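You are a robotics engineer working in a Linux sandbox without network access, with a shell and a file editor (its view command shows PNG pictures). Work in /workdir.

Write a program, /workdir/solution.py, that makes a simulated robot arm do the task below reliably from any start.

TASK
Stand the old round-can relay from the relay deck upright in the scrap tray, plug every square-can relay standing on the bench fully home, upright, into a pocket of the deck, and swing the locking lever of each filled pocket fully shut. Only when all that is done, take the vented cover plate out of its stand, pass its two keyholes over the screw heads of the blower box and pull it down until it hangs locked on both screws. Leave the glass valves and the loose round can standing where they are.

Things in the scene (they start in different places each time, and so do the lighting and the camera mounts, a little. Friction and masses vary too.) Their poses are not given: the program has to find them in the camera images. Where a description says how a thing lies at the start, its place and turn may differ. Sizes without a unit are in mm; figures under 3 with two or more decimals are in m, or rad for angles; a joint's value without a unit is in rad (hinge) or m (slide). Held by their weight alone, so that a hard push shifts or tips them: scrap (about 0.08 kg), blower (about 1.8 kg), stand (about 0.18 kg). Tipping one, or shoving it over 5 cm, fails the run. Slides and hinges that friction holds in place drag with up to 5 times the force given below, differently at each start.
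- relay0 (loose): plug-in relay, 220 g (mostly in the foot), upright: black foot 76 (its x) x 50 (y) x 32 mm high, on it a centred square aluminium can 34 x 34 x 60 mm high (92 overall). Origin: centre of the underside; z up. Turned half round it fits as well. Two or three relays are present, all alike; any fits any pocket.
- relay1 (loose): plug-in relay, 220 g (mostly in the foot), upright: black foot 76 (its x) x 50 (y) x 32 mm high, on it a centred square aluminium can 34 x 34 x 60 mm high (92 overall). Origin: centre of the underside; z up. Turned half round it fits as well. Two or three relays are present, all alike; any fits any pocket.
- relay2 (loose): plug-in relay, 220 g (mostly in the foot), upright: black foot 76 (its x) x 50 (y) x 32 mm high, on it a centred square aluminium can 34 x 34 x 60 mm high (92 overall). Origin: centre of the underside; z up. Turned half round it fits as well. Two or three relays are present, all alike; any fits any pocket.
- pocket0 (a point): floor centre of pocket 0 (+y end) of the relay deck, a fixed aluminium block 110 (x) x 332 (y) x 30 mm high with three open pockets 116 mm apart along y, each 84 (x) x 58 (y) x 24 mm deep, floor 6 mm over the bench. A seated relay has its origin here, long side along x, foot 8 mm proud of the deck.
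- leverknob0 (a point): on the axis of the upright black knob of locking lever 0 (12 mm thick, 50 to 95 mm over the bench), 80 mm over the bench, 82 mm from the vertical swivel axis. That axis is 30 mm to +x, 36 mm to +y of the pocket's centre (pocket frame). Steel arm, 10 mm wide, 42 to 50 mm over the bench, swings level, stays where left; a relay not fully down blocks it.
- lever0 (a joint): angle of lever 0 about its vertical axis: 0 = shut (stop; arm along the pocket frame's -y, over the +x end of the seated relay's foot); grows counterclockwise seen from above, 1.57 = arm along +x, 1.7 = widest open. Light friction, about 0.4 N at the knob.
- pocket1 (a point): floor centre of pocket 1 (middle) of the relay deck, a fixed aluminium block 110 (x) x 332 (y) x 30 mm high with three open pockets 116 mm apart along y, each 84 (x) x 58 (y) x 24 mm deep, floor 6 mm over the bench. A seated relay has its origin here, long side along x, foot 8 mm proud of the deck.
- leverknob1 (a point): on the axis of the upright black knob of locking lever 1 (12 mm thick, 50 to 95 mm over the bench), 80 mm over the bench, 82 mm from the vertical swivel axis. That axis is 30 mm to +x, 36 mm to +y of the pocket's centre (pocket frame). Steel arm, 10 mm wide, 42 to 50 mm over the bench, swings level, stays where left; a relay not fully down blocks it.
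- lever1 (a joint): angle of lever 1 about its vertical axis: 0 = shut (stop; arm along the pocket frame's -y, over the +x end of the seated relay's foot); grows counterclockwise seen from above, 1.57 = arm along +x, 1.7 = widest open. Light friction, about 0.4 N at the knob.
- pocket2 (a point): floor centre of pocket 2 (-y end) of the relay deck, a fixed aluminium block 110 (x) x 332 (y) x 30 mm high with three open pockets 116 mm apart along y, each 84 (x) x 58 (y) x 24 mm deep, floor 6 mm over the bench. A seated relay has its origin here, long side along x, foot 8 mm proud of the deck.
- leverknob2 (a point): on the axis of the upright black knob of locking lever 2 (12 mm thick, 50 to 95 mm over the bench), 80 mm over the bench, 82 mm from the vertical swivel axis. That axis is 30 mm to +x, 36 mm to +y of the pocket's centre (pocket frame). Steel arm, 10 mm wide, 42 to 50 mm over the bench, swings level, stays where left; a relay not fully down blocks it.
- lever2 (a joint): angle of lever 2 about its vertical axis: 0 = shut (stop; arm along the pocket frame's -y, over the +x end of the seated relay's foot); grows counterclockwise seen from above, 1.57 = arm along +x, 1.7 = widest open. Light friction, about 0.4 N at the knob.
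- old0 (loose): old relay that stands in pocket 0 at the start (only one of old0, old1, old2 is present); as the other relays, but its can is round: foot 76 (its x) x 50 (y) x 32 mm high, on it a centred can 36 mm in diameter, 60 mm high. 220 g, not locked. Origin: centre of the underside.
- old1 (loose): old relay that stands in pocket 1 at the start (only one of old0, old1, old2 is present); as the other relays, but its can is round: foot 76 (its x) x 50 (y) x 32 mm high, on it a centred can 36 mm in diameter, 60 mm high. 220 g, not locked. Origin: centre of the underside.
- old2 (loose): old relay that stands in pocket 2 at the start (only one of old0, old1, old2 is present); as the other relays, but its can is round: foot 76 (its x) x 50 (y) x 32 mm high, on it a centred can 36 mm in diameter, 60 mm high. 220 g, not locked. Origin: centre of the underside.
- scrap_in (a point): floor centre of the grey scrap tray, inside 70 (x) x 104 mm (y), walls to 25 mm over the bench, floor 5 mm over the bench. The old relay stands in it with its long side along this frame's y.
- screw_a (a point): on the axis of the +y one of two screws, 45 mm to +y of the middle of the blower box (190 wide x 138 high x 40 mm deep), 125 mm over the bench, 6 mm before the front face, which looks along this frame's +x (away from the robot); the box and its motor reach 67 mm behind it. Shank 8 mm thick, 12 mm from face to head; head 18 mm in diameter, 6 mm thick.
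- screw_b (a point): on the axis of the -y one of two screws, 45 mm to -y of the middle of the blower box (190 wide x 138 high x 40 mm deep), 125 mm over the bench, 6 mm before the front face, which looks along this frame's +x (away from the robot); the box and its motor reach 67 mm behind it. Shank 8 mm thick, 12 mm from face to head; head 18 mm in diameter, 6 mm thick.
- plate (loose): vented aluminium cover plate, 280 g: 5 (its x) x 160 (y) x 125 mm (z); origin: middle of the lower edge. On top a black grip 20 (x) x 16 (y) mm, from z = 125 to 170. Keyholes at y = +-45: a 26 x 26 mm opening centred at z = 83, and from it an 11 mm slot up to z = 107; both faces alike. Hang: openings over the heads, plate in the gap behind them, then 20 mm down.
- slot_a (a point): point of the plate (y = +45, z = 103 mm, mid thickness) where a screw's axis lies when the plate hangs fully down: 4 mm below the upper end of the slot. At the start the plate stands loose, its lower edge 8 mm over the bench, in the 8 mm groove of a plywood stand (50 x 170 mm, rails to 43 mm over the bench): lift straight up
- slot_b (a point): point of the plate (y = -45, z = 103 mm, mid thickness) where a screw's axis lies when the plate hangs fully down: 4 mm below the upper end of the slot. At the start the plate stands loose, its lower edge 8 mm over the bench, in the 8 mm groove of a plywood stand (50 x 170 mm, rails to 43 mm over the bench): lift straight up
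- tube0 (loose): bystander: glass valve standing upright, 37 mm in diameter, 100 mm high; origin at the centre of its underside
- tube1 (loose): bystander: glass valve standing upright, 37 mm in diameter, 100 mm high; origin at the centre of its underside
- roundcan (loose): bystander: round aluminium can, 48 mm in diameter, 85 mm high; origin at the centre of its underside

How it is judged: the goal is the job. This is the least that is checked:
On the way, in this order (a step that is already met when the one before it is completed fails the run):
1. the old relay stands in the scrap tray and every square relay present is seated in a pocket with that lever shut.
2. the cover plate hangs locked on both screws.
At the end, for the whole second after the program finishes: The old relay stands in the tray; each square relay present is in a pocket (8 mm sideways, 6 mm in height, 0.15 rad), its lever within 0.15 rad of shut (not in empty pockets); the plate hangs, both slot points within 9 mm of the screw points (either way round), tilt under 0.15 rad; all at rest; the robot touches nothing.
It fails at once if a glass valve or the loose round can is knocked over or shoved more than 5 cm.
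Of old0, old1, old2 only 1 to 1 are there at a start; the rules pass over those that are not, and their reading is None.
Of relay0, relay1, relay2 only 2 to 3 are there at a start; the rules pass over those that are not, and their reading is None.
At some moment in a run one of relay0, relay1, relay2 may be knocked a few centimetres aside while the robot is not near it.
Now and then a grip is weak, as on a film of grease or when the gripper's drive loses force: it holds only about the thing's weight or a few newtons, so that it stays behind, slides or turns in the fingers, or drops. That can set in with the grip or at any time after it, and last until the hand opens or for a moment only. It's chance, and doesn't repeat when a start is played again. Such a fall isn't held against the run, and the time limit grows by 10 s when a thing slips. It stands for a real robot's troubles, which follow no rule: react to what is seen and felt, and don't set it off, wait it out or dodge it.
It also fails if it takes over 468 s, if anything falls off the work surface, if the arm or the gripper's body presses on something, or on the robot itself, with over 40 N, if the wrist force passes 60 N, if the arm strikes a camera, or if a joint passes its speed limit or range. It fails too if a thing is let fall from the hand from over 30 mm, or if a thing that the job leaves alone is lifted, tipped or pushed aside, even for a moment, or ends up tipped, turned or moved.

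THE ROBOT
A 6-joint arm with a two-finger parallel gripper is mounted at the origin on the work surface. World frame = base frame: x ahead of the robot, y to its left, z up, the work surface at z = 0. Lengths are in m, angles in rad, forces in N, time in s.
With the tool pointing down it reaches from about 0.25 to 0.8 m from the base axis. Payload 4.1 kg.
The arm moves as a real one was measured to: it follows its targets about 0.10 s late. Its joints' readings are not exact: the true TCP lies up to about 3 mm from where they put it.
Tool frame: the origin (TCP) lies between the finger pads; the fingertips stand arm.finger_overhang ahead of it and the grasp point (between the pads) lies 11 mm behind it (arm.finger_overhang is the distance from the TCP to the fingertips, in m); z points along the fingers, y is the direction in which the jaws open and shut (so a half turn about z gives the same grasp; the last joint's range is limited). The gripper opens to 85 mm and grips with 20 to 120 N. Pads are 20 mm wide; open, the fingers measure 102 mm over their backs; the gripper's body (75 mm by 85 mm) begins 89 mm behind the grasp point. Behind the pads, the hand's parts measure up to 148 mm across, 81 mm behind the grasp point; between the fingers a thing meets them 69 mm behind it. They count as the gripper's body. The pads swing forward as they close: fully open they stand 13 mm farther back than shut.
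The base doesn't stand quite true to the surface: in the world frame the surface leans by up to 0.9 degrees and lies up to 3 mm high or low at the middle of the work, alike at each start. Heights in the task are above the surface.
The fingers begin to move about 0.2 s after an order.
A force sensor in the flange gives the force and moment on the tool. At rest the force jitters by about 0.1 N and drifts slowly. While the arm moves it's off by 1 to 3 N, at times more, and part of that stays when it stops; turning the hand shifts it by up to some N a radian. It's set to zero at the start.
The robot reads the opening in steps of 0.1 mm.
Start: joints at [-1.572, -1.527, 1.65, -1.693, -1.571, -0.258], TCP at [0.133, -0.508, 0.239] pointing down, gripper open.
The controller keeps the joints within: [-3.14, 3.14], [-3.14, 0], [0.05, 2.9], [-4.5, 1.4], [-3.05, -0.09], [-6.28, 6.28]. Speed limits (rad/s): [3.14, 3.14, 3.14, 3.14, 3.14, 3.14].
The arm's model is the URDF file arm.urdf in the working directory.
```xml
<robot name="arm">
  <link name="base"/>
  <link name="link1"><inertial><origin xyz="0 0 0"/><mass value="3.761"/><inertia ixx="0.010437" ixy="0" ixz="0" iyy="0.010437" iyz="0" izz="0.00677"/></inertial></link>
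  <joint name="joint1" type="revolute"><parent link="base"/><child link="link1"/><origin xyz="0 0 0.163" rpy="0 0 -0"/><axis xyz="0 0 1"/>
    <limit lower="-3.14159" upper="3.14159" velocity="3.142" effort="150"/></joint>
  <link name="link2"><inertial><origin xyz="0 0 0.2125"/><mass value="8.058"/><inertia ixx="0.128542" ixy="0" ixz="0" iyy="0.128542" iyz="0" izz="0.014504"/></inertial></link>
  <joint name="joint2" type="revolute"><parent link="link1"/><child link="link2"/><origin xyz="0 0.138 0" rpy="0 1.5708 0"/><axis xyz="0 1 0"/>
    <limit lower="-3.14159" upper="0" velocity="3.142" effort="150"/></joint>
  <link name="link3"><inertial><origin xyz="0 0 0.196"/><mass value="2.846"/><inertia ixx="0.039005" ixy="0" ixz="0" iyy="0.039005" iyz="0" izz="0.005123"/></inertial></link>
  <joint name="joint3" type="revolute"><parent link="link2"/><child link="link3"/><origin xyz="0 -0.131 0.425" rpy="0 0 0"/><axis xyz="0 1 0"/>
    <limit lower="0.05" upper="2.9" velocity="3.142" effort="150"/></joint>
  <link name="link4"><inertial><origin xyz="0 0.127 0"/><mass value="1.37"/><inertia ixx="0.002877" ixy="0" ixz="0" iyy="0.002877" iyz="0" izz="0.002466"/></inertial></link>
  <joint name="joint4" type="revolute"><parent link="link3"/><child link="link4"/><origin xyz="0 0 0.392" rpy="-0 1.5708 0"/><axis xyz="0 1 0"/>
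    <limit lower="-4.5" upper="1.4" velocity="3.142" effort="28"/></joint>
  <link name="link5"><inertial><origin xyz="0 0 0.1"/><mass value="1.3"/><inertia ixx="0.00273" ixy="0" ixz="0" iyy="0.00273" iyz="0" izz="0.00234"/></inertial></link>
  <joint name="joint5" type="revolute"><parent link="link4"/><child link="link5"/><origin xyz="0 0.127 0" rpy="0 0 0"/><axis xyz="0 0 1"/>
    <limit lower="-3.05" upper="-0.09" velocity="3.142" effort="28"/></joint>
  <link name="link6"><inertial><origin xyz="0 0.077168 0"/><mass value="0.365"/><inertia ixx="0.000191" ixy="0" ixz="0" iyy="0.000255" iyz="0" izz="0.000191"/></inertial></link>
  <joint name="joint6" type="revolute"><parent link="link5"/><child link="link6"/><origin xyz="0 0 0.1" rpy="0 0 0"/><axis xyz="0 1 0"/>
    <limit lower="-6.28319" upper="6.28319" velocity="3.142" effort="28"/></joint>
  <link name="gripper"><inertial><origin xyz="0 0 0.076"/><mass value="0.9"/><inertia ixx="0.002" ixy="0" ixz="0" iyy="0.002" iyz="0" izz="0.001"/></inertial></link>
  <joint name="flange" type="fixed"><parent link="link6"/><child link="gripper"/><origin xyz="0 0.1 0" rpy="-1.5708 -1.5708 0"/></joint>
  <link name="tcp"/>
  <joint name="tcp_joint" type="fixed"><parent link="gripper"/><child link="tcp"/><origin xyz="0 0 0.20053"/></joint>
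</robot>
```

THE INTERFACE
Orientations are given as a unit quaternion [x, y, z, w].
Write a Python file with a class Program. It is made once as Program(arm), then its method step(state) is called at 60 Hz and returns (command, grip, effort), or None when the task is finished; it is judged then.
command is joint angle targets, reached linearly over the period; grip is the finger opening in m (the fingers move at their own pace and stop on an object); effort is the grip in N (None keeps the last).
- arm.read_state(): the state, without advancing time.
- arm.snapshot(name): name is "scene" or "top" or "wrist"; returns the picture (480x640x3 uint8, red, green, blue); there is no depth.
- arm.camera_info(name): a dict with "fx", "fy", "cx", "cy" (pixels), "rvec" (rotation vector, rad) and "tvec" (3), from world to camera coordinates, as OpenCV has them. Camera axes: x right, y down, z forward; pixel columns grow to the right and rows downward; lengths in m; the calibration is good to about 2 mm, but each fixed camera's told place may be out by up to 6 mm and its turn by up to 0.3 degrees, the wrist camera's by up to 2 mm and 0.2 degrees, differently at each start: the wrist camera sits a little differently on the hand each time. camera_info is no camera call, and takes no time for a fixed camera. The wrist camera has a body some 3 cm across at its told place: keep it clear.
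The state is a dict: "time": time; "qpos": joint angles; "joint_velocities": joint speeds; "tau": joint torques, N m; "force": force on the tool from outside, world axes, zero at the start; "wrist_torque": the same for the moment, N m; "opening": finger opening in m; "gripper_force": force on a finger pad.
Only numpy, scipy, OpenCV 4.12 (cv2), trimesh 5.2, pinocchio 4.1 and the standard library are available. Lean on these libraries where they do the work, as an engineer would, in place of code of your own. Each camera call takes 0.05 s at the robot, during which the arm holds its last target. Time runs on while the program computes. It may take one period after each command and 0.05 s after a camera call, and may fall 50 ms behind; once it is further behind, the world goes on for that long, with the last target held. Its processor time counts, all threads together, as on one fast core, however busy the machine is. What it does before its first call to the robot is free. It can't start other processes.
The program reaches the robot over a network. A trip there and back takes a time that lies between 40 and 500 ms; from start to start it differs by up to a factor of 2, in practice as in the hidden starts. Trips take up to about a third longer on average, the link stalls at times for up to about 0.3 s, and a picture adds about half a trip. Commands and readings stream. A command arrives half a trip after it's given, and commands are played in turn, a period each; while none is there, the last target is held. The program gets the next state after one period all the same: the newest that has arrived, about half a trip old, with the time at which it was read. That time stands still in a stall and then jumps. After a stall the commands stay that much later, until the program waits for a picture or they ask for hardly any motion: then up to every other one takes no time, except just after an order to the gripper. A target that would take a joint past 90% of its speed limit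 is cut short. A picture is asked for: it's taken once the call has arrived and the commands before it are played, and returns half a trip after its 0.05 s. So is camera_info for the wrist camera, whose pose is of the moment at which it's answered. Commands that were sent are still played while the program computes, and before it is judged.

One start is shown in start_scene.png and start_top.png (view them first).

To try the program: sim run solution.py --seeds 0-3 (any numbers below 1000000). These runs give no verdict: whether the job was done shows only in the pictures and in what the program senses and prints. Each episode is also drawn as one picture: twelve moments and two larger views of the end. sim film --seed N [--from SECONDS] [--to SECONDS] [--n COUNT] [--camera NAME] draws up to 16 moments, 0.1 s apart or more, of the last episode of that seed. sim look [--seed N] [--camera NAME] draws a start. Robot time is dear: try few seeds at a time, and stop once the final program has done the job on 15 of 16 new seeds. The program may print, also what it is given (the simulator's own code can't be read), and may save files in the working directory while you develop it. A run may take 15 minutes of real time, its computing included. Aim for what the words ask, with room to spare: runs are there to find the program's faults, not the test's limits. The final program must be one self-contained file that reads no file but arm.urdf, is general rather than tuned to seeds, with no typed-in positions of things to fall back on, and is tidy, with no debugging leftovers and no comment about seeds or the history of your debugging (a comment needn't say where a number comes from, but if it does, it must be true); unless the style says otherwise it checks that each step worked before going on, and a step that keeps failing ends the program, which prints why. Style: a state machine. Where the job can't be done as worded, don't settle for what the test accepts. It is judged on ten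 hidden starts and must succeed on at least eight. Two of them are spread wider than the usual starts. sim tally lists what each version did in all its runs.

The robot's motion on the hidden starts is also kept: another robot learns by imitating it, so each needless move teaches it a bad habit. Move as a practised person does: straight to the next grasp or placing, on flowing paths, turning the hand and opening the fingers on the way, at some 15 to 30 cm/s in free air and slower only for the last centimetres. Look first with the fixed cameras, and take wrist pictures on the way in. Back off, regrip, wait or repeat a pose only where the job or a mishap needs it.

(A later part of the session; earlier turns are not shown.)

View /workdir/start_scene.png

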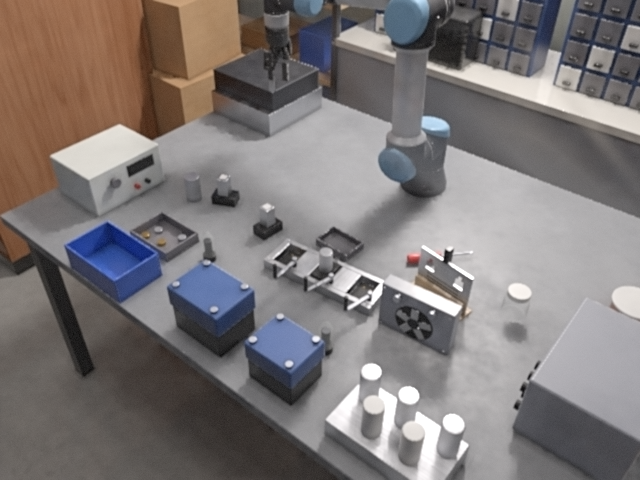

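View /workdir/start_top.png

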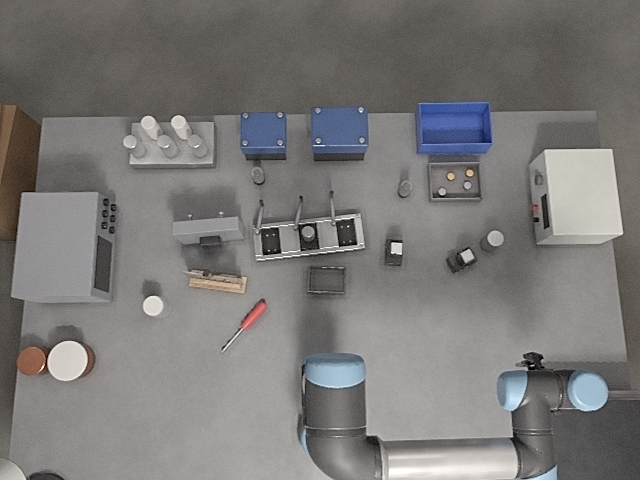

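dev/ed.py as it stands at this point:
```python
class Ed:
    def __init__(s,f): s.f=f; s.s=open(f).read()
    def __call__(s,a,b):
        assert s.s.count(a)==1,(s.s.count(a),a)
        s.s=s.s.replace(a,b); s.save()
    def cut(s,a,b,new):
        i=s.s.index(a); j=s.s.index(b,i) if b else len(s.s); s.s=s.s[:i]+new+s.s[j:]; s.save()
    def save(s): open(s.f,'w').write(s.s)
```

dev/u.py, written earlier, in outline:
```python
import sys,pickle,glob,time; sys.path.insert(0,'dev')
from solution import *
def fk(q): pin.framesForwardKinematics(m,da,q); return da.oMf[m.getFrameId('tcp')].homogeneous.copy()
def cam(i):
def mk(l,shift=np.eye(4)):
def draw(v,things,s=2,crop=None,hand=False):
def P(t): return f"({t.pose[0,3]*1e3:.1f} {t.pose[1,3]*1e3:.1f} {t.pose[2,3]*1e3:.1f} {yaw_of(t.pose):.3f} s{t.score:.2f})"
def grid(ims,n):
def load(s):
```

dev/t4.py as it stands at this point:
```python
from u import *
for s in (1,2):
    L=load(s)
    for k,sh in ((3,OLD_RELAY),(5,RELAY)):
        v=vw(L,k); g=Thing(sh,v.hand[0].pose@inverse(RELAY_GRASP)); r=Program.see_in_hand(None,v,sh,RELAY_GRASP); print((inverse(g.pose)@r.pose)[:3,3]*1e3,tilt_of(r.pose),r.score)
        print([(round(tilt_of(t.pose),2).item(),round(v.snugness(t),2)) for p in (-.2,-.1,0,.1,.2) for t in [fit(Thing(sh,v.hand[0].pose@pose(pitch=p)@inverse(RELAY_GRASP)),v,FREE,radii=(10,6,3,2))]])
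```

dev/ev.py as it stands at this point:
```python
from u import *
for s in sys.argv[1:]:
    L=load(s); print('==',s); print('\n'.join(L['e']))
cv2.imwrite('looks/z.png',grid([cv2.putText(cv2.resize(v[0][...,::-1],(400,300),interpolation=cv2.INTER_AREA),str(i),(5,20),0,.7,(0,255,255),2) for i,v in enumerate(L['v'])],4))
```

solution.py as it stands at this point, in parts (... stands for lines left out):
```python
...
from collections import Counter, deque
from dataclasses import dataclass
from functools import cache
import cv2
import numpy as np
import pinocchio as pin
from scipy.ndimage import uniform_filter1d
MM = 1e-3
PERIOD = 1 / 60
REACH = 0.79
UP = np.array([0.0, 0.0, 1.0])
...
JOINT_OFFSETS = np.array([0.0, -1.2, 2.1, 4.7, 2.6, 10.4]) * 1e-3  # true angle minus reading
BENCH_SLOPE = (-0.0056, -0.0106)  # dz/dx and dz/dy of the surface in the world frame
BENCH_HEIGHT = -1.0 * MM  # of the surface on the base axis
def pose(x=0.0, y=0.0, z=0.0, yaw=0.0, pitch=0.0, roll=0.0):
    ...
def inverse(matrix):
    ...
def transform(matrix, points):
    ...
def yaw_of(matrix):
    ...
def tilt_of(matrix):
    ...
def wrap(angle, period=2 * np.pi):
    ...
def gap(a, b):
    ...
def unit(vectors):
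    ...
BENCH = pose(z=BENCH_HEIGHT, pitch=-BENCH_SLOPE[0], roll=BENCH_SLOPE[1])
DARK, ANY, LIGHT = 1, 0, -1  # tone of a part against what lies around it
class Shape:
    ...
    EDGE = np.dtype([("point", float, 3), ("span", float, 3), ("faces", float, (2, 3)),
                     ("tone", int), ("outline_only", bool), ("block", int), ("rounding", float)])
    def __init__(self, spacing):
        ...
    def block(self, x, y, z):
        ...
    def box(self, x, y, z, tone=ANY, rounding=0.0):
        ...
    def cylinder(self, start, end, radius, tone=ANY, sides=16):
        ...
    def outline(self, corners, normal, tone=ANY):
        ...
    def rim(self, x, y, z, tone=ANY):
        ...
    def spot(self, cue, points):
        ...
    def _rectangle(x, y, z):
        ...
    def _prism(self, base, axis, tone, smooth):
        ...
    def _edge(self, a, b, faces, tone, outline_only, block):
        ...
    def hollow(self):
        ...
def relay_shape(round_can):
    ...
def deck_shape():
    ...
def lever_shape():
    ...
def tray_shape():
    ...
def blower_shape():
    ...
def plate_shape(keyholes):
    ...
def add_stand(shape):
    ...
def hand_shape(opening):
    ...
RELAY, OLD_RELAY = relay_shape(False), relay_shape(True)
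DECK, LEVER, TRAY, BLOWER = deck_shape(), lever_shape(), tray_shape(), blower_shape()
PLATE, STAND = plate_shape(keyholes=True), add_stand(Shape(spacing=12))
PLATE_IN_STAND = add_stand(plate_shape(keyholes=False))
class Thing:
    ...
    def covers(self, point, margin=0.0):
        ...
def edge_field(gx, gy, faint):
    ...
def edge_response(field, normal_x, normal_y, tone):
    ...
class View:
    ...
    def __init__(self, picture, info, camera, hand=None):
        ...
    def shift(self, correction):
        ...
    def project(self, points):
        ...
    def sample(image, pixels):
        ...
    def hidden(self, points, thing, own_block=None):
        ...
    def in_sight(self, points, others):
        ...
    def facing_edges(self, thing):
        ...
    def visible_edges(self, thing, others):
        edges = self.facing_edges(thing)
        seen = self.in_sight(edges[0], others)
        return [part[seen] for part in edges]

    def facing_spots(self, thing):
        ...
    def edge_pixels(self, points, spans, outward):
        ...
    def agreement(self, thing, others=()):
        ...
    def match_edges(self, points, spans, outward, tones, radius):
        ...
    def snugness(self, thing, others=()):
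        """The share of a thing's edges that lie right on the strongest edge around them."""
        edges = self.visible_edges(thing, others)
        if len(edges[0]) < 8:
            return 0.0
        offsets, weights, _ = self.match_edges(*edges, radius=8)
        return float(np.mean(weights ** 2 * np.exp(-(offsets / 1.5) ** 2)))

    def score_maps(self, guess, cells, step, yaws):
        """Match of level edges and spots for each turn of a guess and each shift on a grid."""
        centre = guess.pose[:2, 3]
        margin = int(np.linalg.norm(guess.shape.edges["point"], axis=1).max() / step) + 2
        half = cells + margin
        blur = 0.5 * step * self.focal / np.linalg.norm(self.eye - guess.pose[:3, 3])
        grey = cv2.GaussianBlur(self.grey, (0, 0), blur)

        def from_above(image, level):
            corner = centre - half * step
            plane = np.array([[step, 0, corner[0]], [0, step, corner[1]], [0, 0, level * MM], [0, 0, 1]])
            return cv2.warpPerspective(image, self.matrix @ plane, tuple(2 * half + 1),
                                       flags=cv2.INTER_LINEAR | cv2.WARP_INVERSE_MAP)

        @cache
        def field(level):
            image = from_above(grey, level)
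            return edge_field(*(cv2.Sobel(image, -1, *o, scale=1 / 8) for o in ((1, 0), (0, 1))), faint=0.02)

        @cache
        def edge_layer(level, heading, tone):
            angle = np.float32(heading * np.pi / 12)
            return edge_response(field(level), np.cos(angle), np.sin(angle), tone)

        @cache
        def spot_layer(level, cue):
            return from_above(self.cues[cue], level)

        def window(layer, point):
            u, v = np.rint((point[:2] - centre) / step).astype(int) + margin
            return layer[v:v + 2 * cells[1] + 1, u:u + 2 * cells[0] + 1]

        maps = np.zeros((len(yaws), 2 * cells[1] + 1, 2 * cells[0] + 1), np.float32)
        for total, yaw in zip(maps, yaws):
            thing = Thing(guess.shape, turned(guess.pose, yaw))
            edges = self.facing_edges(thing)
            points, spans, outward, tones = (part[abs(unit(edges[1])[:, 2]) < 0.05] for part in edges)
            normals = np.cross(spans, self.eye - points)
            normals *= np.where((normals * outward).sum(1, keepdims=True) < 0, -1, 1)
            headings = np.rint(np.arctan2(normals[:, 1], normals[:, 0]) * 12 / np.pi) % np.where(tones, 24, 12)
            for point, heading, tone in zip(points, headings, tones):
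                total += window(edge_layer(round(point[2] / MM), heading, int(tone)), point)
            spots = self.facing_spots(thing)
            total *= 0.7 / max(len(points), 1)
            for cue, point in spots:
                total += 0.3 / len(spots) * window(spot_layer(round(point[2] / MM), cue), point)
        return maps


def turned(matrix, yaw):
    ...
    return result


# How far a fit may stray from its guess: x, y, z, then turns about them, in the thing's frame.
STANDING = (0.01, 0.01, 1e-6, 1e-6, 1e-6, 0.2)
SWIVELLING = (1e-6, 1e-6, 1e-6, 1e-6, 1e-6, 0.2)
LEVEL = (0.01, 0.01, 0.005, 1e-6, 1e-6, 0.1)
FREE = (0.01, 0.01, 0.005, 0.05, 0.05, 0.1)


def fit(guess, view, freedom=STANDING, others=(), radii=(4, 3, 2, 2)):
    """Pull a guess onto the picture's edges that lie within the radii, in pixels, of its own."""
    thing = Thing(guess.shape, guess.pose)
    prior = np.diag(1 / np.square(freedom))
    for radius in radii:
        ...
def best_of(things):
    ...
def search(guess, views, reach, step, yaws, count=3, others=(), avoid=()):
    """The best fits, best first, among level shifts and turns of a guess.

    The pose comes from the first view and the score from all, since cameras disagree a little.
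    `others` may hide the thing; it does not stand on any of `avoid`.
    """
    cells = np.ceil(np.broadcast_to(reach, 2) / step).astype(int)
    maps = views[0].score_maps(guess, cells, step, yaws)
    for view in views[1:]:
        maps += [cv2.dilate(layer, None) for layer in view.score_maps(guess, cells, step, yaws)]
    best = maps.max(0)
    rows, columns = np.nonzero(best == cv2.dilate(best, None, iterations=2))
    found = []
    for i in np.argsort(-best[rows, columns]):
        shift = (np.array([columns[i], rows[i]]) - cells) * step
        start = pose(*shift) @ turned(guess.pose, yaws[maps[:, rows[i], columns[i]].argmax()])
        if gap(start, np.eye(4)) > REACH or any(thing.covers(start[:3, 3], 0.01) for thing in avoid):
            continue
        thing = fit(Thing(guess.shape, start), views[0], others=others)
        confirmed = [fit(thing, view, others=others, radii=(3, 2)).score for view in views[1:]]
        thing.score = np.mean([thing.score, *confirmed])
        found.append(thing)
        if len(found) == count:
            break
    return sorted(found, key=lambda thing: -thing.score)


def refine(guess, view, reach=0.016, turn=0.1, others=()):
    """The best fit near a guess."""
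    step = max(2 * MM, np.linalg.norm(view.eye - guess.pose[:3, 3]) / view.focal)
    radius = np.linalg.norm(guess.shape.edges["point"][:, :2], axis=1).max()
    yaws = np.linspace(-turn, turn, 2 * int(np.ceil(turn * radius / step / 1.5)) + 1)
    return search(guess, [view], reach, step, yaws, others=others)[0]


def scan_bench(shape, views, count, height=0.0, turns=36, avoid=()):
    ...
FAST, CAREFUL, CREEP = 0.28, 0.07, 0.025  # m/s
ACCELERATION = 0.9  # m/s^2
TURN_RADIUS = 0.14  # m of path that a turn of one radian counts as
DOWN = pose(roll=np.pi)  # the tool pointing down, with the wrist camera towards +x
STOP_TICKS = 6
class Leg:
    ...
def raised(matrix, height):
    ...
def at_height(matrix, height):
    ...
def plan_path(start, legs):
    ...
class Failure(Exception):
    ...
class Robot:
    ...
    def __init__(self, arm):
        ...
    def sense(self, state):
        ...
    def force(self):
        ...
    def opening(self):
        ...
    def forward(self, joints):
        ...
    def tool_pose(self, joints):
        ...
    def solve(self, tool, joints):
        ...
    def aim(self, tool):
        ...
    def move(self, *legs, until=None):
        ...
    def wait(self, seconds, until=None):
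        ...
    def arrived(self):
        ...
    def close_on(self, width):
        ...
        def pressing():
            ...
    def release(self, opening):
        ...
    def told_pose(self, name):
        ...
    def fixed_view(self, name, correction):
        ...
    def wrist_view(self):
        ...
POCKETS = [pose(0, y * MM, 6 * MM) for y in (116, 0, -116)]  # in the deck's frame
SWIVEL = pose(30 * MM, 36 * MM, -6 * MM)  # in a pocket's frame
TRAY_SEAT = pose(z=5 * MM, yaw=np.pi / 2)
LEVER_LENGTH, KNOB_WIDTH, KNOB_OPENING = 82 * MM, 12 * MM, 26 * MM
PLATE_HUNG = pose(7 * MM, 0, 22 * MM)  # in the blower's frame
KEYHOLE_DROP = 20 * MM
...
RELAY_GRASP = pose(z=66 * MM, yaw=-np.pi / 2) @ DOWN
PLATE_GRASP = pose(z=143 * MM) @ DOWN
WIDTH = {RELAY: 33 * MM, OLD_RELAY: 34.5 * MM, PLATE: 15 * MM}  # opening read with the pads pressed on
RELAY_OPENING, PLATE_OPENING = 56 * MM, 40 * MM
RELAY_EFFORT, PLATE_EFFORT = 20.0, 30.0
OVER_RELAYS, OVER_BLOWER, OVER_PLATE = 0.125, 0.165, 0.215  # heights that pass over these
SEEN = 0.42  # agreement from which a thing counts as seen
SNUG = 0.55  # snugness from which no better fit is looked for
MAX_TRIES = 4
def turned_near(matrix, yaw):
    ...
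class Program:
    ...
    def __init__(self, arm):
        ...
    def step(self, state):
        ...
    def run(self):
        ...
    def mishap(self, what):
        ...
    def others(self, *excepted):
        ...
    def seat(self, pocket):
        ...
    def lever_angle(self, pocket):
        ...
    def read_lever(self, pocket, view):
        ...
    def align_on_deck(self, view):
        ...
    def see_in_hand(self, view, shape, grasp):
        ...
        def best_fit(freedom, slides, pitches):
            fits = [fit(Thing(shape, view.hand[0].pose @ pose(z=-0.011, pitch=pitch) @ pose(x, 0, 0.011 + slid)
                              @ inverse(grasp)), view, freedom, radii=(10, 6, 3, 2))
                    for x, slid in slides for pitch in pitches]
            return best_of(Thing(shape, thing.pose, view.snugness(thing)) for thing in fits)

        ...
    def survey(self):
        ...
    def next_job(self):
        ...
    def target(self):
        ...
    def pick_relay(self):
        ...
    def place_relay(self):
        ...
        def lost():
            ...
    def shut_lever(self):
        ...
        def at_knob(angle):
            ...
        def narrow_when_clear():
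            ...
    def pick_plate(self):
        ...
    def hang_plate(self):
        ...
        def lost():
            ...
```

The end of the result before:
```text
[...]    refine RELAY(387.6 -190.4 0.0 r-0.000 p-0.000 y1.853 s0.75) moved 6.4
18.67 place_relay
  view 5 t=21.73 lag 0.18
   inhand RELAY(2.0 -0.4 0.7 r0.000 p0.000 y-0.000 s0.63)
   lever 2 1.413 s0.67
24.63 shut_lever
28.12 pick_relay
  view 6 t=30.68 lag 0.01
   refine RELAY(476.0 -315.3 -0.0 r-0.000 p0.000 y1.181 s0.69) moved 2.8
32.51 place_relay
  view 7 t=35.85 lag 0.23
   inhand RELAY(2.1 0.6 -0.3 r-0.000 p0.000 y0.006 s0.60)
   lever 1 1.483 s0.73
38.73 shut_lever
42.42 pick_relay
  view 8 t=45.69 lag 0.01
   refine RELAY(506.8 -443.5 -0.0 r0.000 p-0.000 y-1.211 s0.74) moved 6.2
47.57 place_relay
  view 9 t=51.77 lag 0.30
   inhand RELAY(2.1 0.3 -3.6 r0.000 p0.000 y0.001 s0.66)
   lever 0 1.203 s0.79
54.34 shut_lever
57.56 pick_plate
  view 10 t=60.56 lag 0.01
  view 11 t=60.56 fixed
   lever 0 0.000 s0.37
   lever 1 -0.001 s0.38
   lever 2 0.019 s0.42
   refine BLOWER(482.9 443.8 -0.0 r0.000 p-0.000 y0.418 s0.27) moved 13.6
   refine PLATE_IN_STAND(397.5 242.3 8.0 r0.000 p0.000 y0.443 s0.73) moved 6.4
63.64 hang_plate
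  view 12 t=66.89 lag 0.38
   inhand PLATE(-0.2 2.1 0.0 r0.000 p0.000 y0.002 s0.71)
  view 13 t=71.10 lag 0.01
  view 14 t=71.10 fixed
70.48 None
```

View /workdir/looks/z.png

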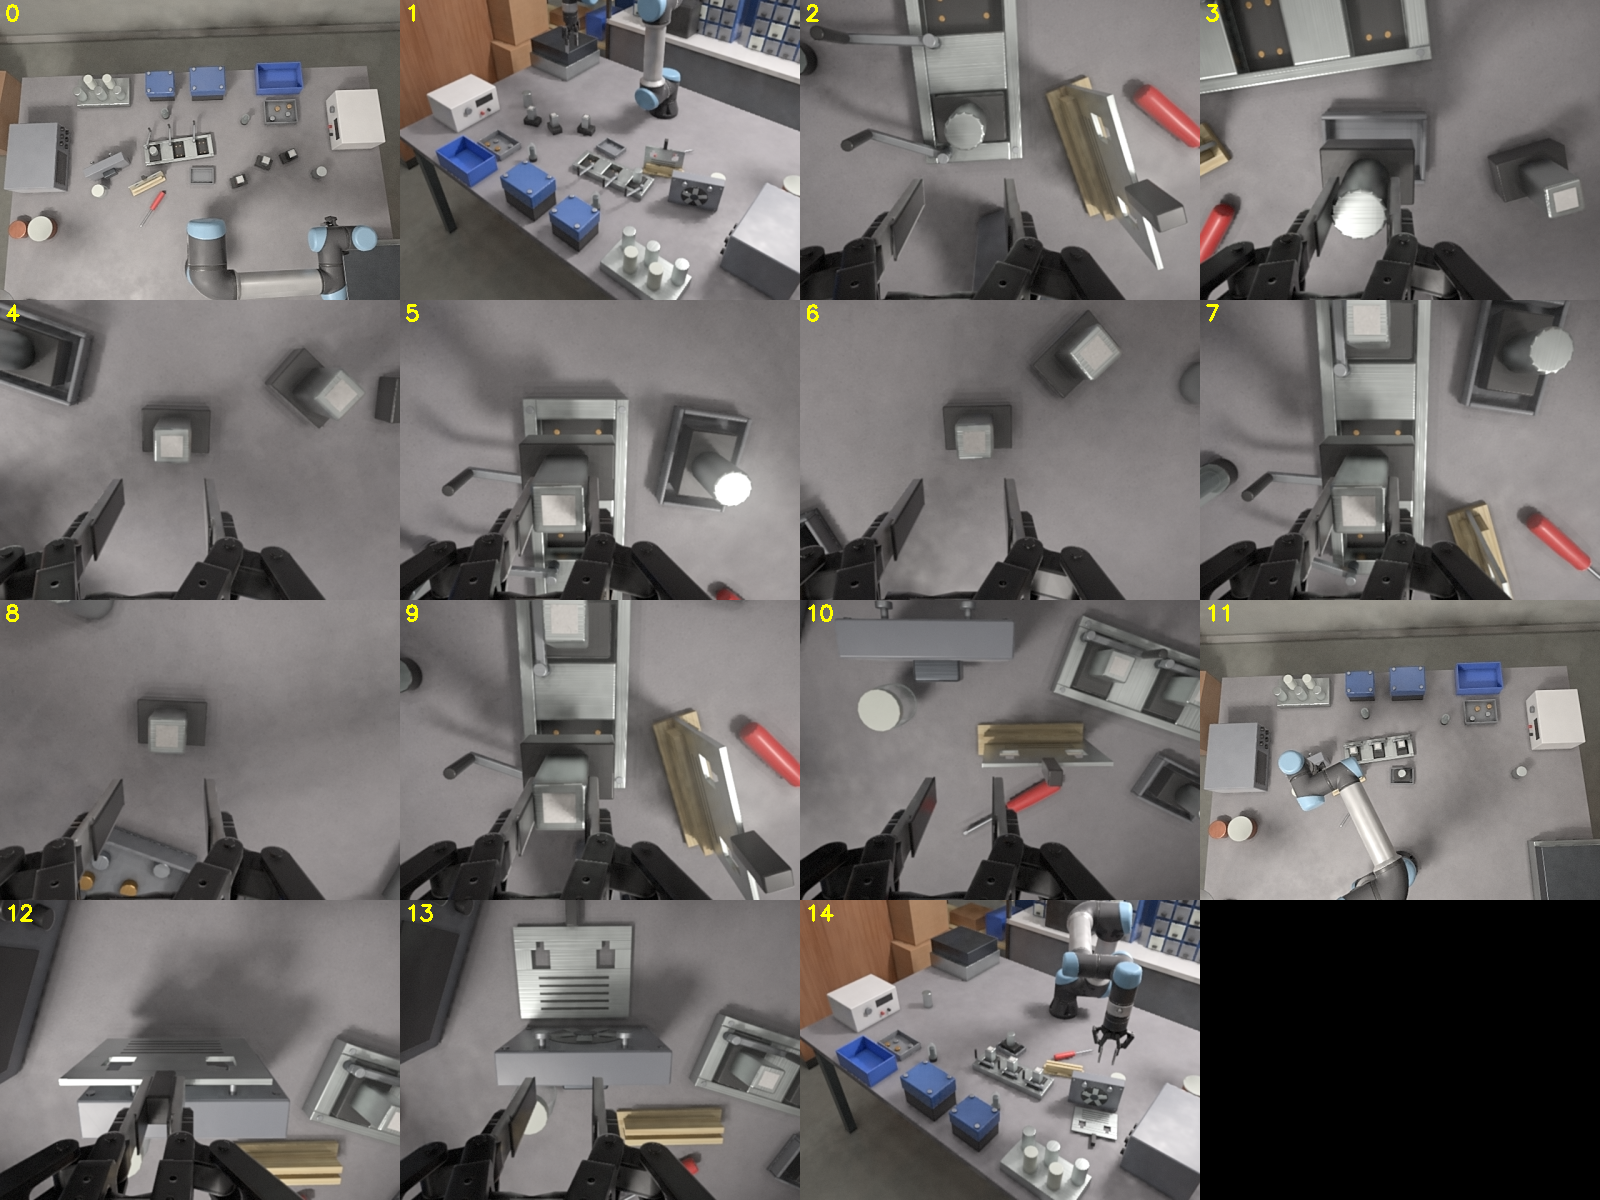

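```bash
cd /workdir; python3 - <<'E'
import sys; sys.path.insert(0,'dev')
from ed import Ed
R=Ed('solution.py')
R("cv2.WARP_INVERSE_MAP)","cv2.WARP_INVERSE_MAP, borderMode=cv2.BORDER_REPLICATE)")
R("def score_maps(self, guess, cells, step, yaws):","def score_maps(self, guess, cells, step, yaws, others=()):")
R("            edges = self.facing_edges(thing)\n            points","            edges = self.visible_edges(thing, others) if self.hand else self.facing_edges(thing)\n            points")
R("views[0].score_maps(guess, cells, step, yaws)","views[0].score_maps(guess, cells, step, yaws, others)")
R("    return search(guess, [view], reach, step, yaws, others=others)[0]","""    found = search(guess, [view], reach, step, yaws, 4, others) + [fit(guess, view, others=others, radii=WIDE)]
    return max(found, key=lambda thing: thing.score + view.snugness(thing, others))""")
R("FREE = (0.01, 0.01, 0.005, 0.05, 0.05, 0.1)","FREE = (0.01, 0.01, 0.005, 0.05, 0.05, 0.1)\nWIDE = (10, 6, 3, 2)  # radii for a rough guess")
R("radii=(10, 6, 3, 2))","radii=WIDE)")
E
cat > dev/pl.py <<'E'
from u import *
ims=[]
for s in sys.argv[1:]:
    S=load(s)['s']; im=np.full((320,1900,3),255,np.uint8); k=1880/S[-1,0]
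    for f in range(-20,40,10): cv2.line(im,(0,200-f*5),(1900,200-f*5),(220,220,220))
    for t in range(0,int(S[-1,0]),5): cv2.putText(im,str(t),(int(t*k),315),0,.4,(0,0,0))
    for y,c in ((S[:,7]*5,(0,0,255)),(S[:,8]*5,(0,160,0)),(S[:,9]*5,(255,0,0)),(S[:,6]*600,(0,0,0)),(S[:,10]*1e3-110,(150,0,150))):
        cv2.polylines(im,[np.c_[S[:,0]*k,200-y].astype(np.int32)],False,c,1,cv2.LINE_AA)
    ims.append(cv2.putText(im,s,(5,20),0,.7,(0,0,0)))
cv2.imwrite('looks/p.png',np.vstack(ims))
E
python3 dev/pl.py 1 2; cat > dev/t4.py <<'E'
from u import *
ims=[]
for s,b,t,k1,k2 in ((1,(.492,.436,.41),(.426,-.019,-.03),10,12),(2,(.535,.417,.11),(.417,.069,-.02),8,10)):
    L=load(s)
    for k,sh,g in ((2,TRAY,t),(3,TRAY,t),(k1,BLOWER,b),(k2,BLOWER,b)):
        v=vw(L,k); o=[Program.see_in_hand(None,v,OLD_RELAY,RELAY_GRASP)] if k==3 else [Program.see_in_hand(None,v,PLATE,PLATE_GRASP)] if k==k2 else []
        rs=[refine(Thing(sh,pose(g[0]+d[0],g[1]+d[1],0,g[2]+d[2]*5)),v,others=o) for d in np.random.uniform(-.007,.007,(4,3))]; r=rs[0]
        print(s,k,*[P(r) for r in rs],v.snugness(r,o),P(fit(r,v,LEVEL,o)))
        if k>2: ims.append(draw(v,[r]+o,2,(60,0,520,300) if k==k1 else (60,120,520,420)))
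cv2.imwrite('looks/z.png',grid([ims[i] for i in (0,3,1,4,2,5)],2))
E
python3 dev/t4.py
```

View /workdir/looks/z.png

View /workdir/looks/p.png

```text
1 2 (414.9 -30.7 0.0 -0.139 s0.00) (410.3 -30.0 0.0 -0.096 s0.00) (412.4 -36.6 0.0 -0.163 s0.00) (415.0 -39.8 0.0 -0.129 s0.00) 0.0 (414.9 -30.7 0.0 -0.139 s0.00)
1 3 (421.7 -14.6 0.0 -0.021 s0.49) (421.8 -14.6 0.0 -0.020 s0.49) (421.7 -14.6 0.0 -0.021 s0.49) (421.7 -14.6 0.0 -0.023 s0.49) 0.4928581597919139 (422.2 -14.6 2.6 -0.022 s0.49)
1 10 (483.0 444.6 -0.0 0.418 s0.26) (481.9 446.4 0.0 0.415 s0.23) (487.1 436.5 0.0 0.424 s0.22) (483.0 443.8 -0.0 0.418 s0.27) 0.317921809526009 (482.8 445.2 -3.4 0.417 s0.24)
1 12 (487.7 435.3 0.0 0.422 s0.58) (487.3 435.0 0.0 0.425 s0.52) (488.2 434.7 -0.0 0.411 s0.61) (490.5 435.6 -0.0 0.383 s0.47) 0.5608175546118724 (488.0 434.6 -1.3 0.411 s0.64)
2 2 (419.1 71.5 0.0 -0.026 s0.70) (419.1 71.5 0.0 -0.026 s0.70) (419.1 71.5 0.0 -0.026 s0.70) (419.2 71.5 0.0 -0.026 s0.70) 0.5475713012714578 (420.0 71.0 2.8 -0.025 s0.68)
2 3 (417.1 71.9 -0.0 -0.022 s0.58) (417.2 68.7 0.0 -0.025 s0.55) (417.2 68.8 0.0 -0.026 s0.55) (417.0 62.0 -0.0 -0.029 s0.53) 0.4739170924097998 (416.0 71.3 -7.7 -0.025 s0.62)
2 8 (531.7 415.5 0.0 0.117 s0.67) (531.7 415.5 0.0 0.117 s0.67) (531.7 415.5 0.0 0.117 s0.67) (531.8 415.5 0.0 0.118 s0.68) 0.6347788612789154 (531.7 415.4 0.2 0.117 s0.67)
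2 10 (533.6 414.8 -0.0 0.120 s0.44) (531.5 414.5 0.0 0.103 s0.35) (533.5 414.9 0.0 0.121 s0.44) (533.5 414.9 0.0 0.120 s0.45) 0.5553563534741495 (533.4 414.6 -0.7 0.117 s0.43)
```

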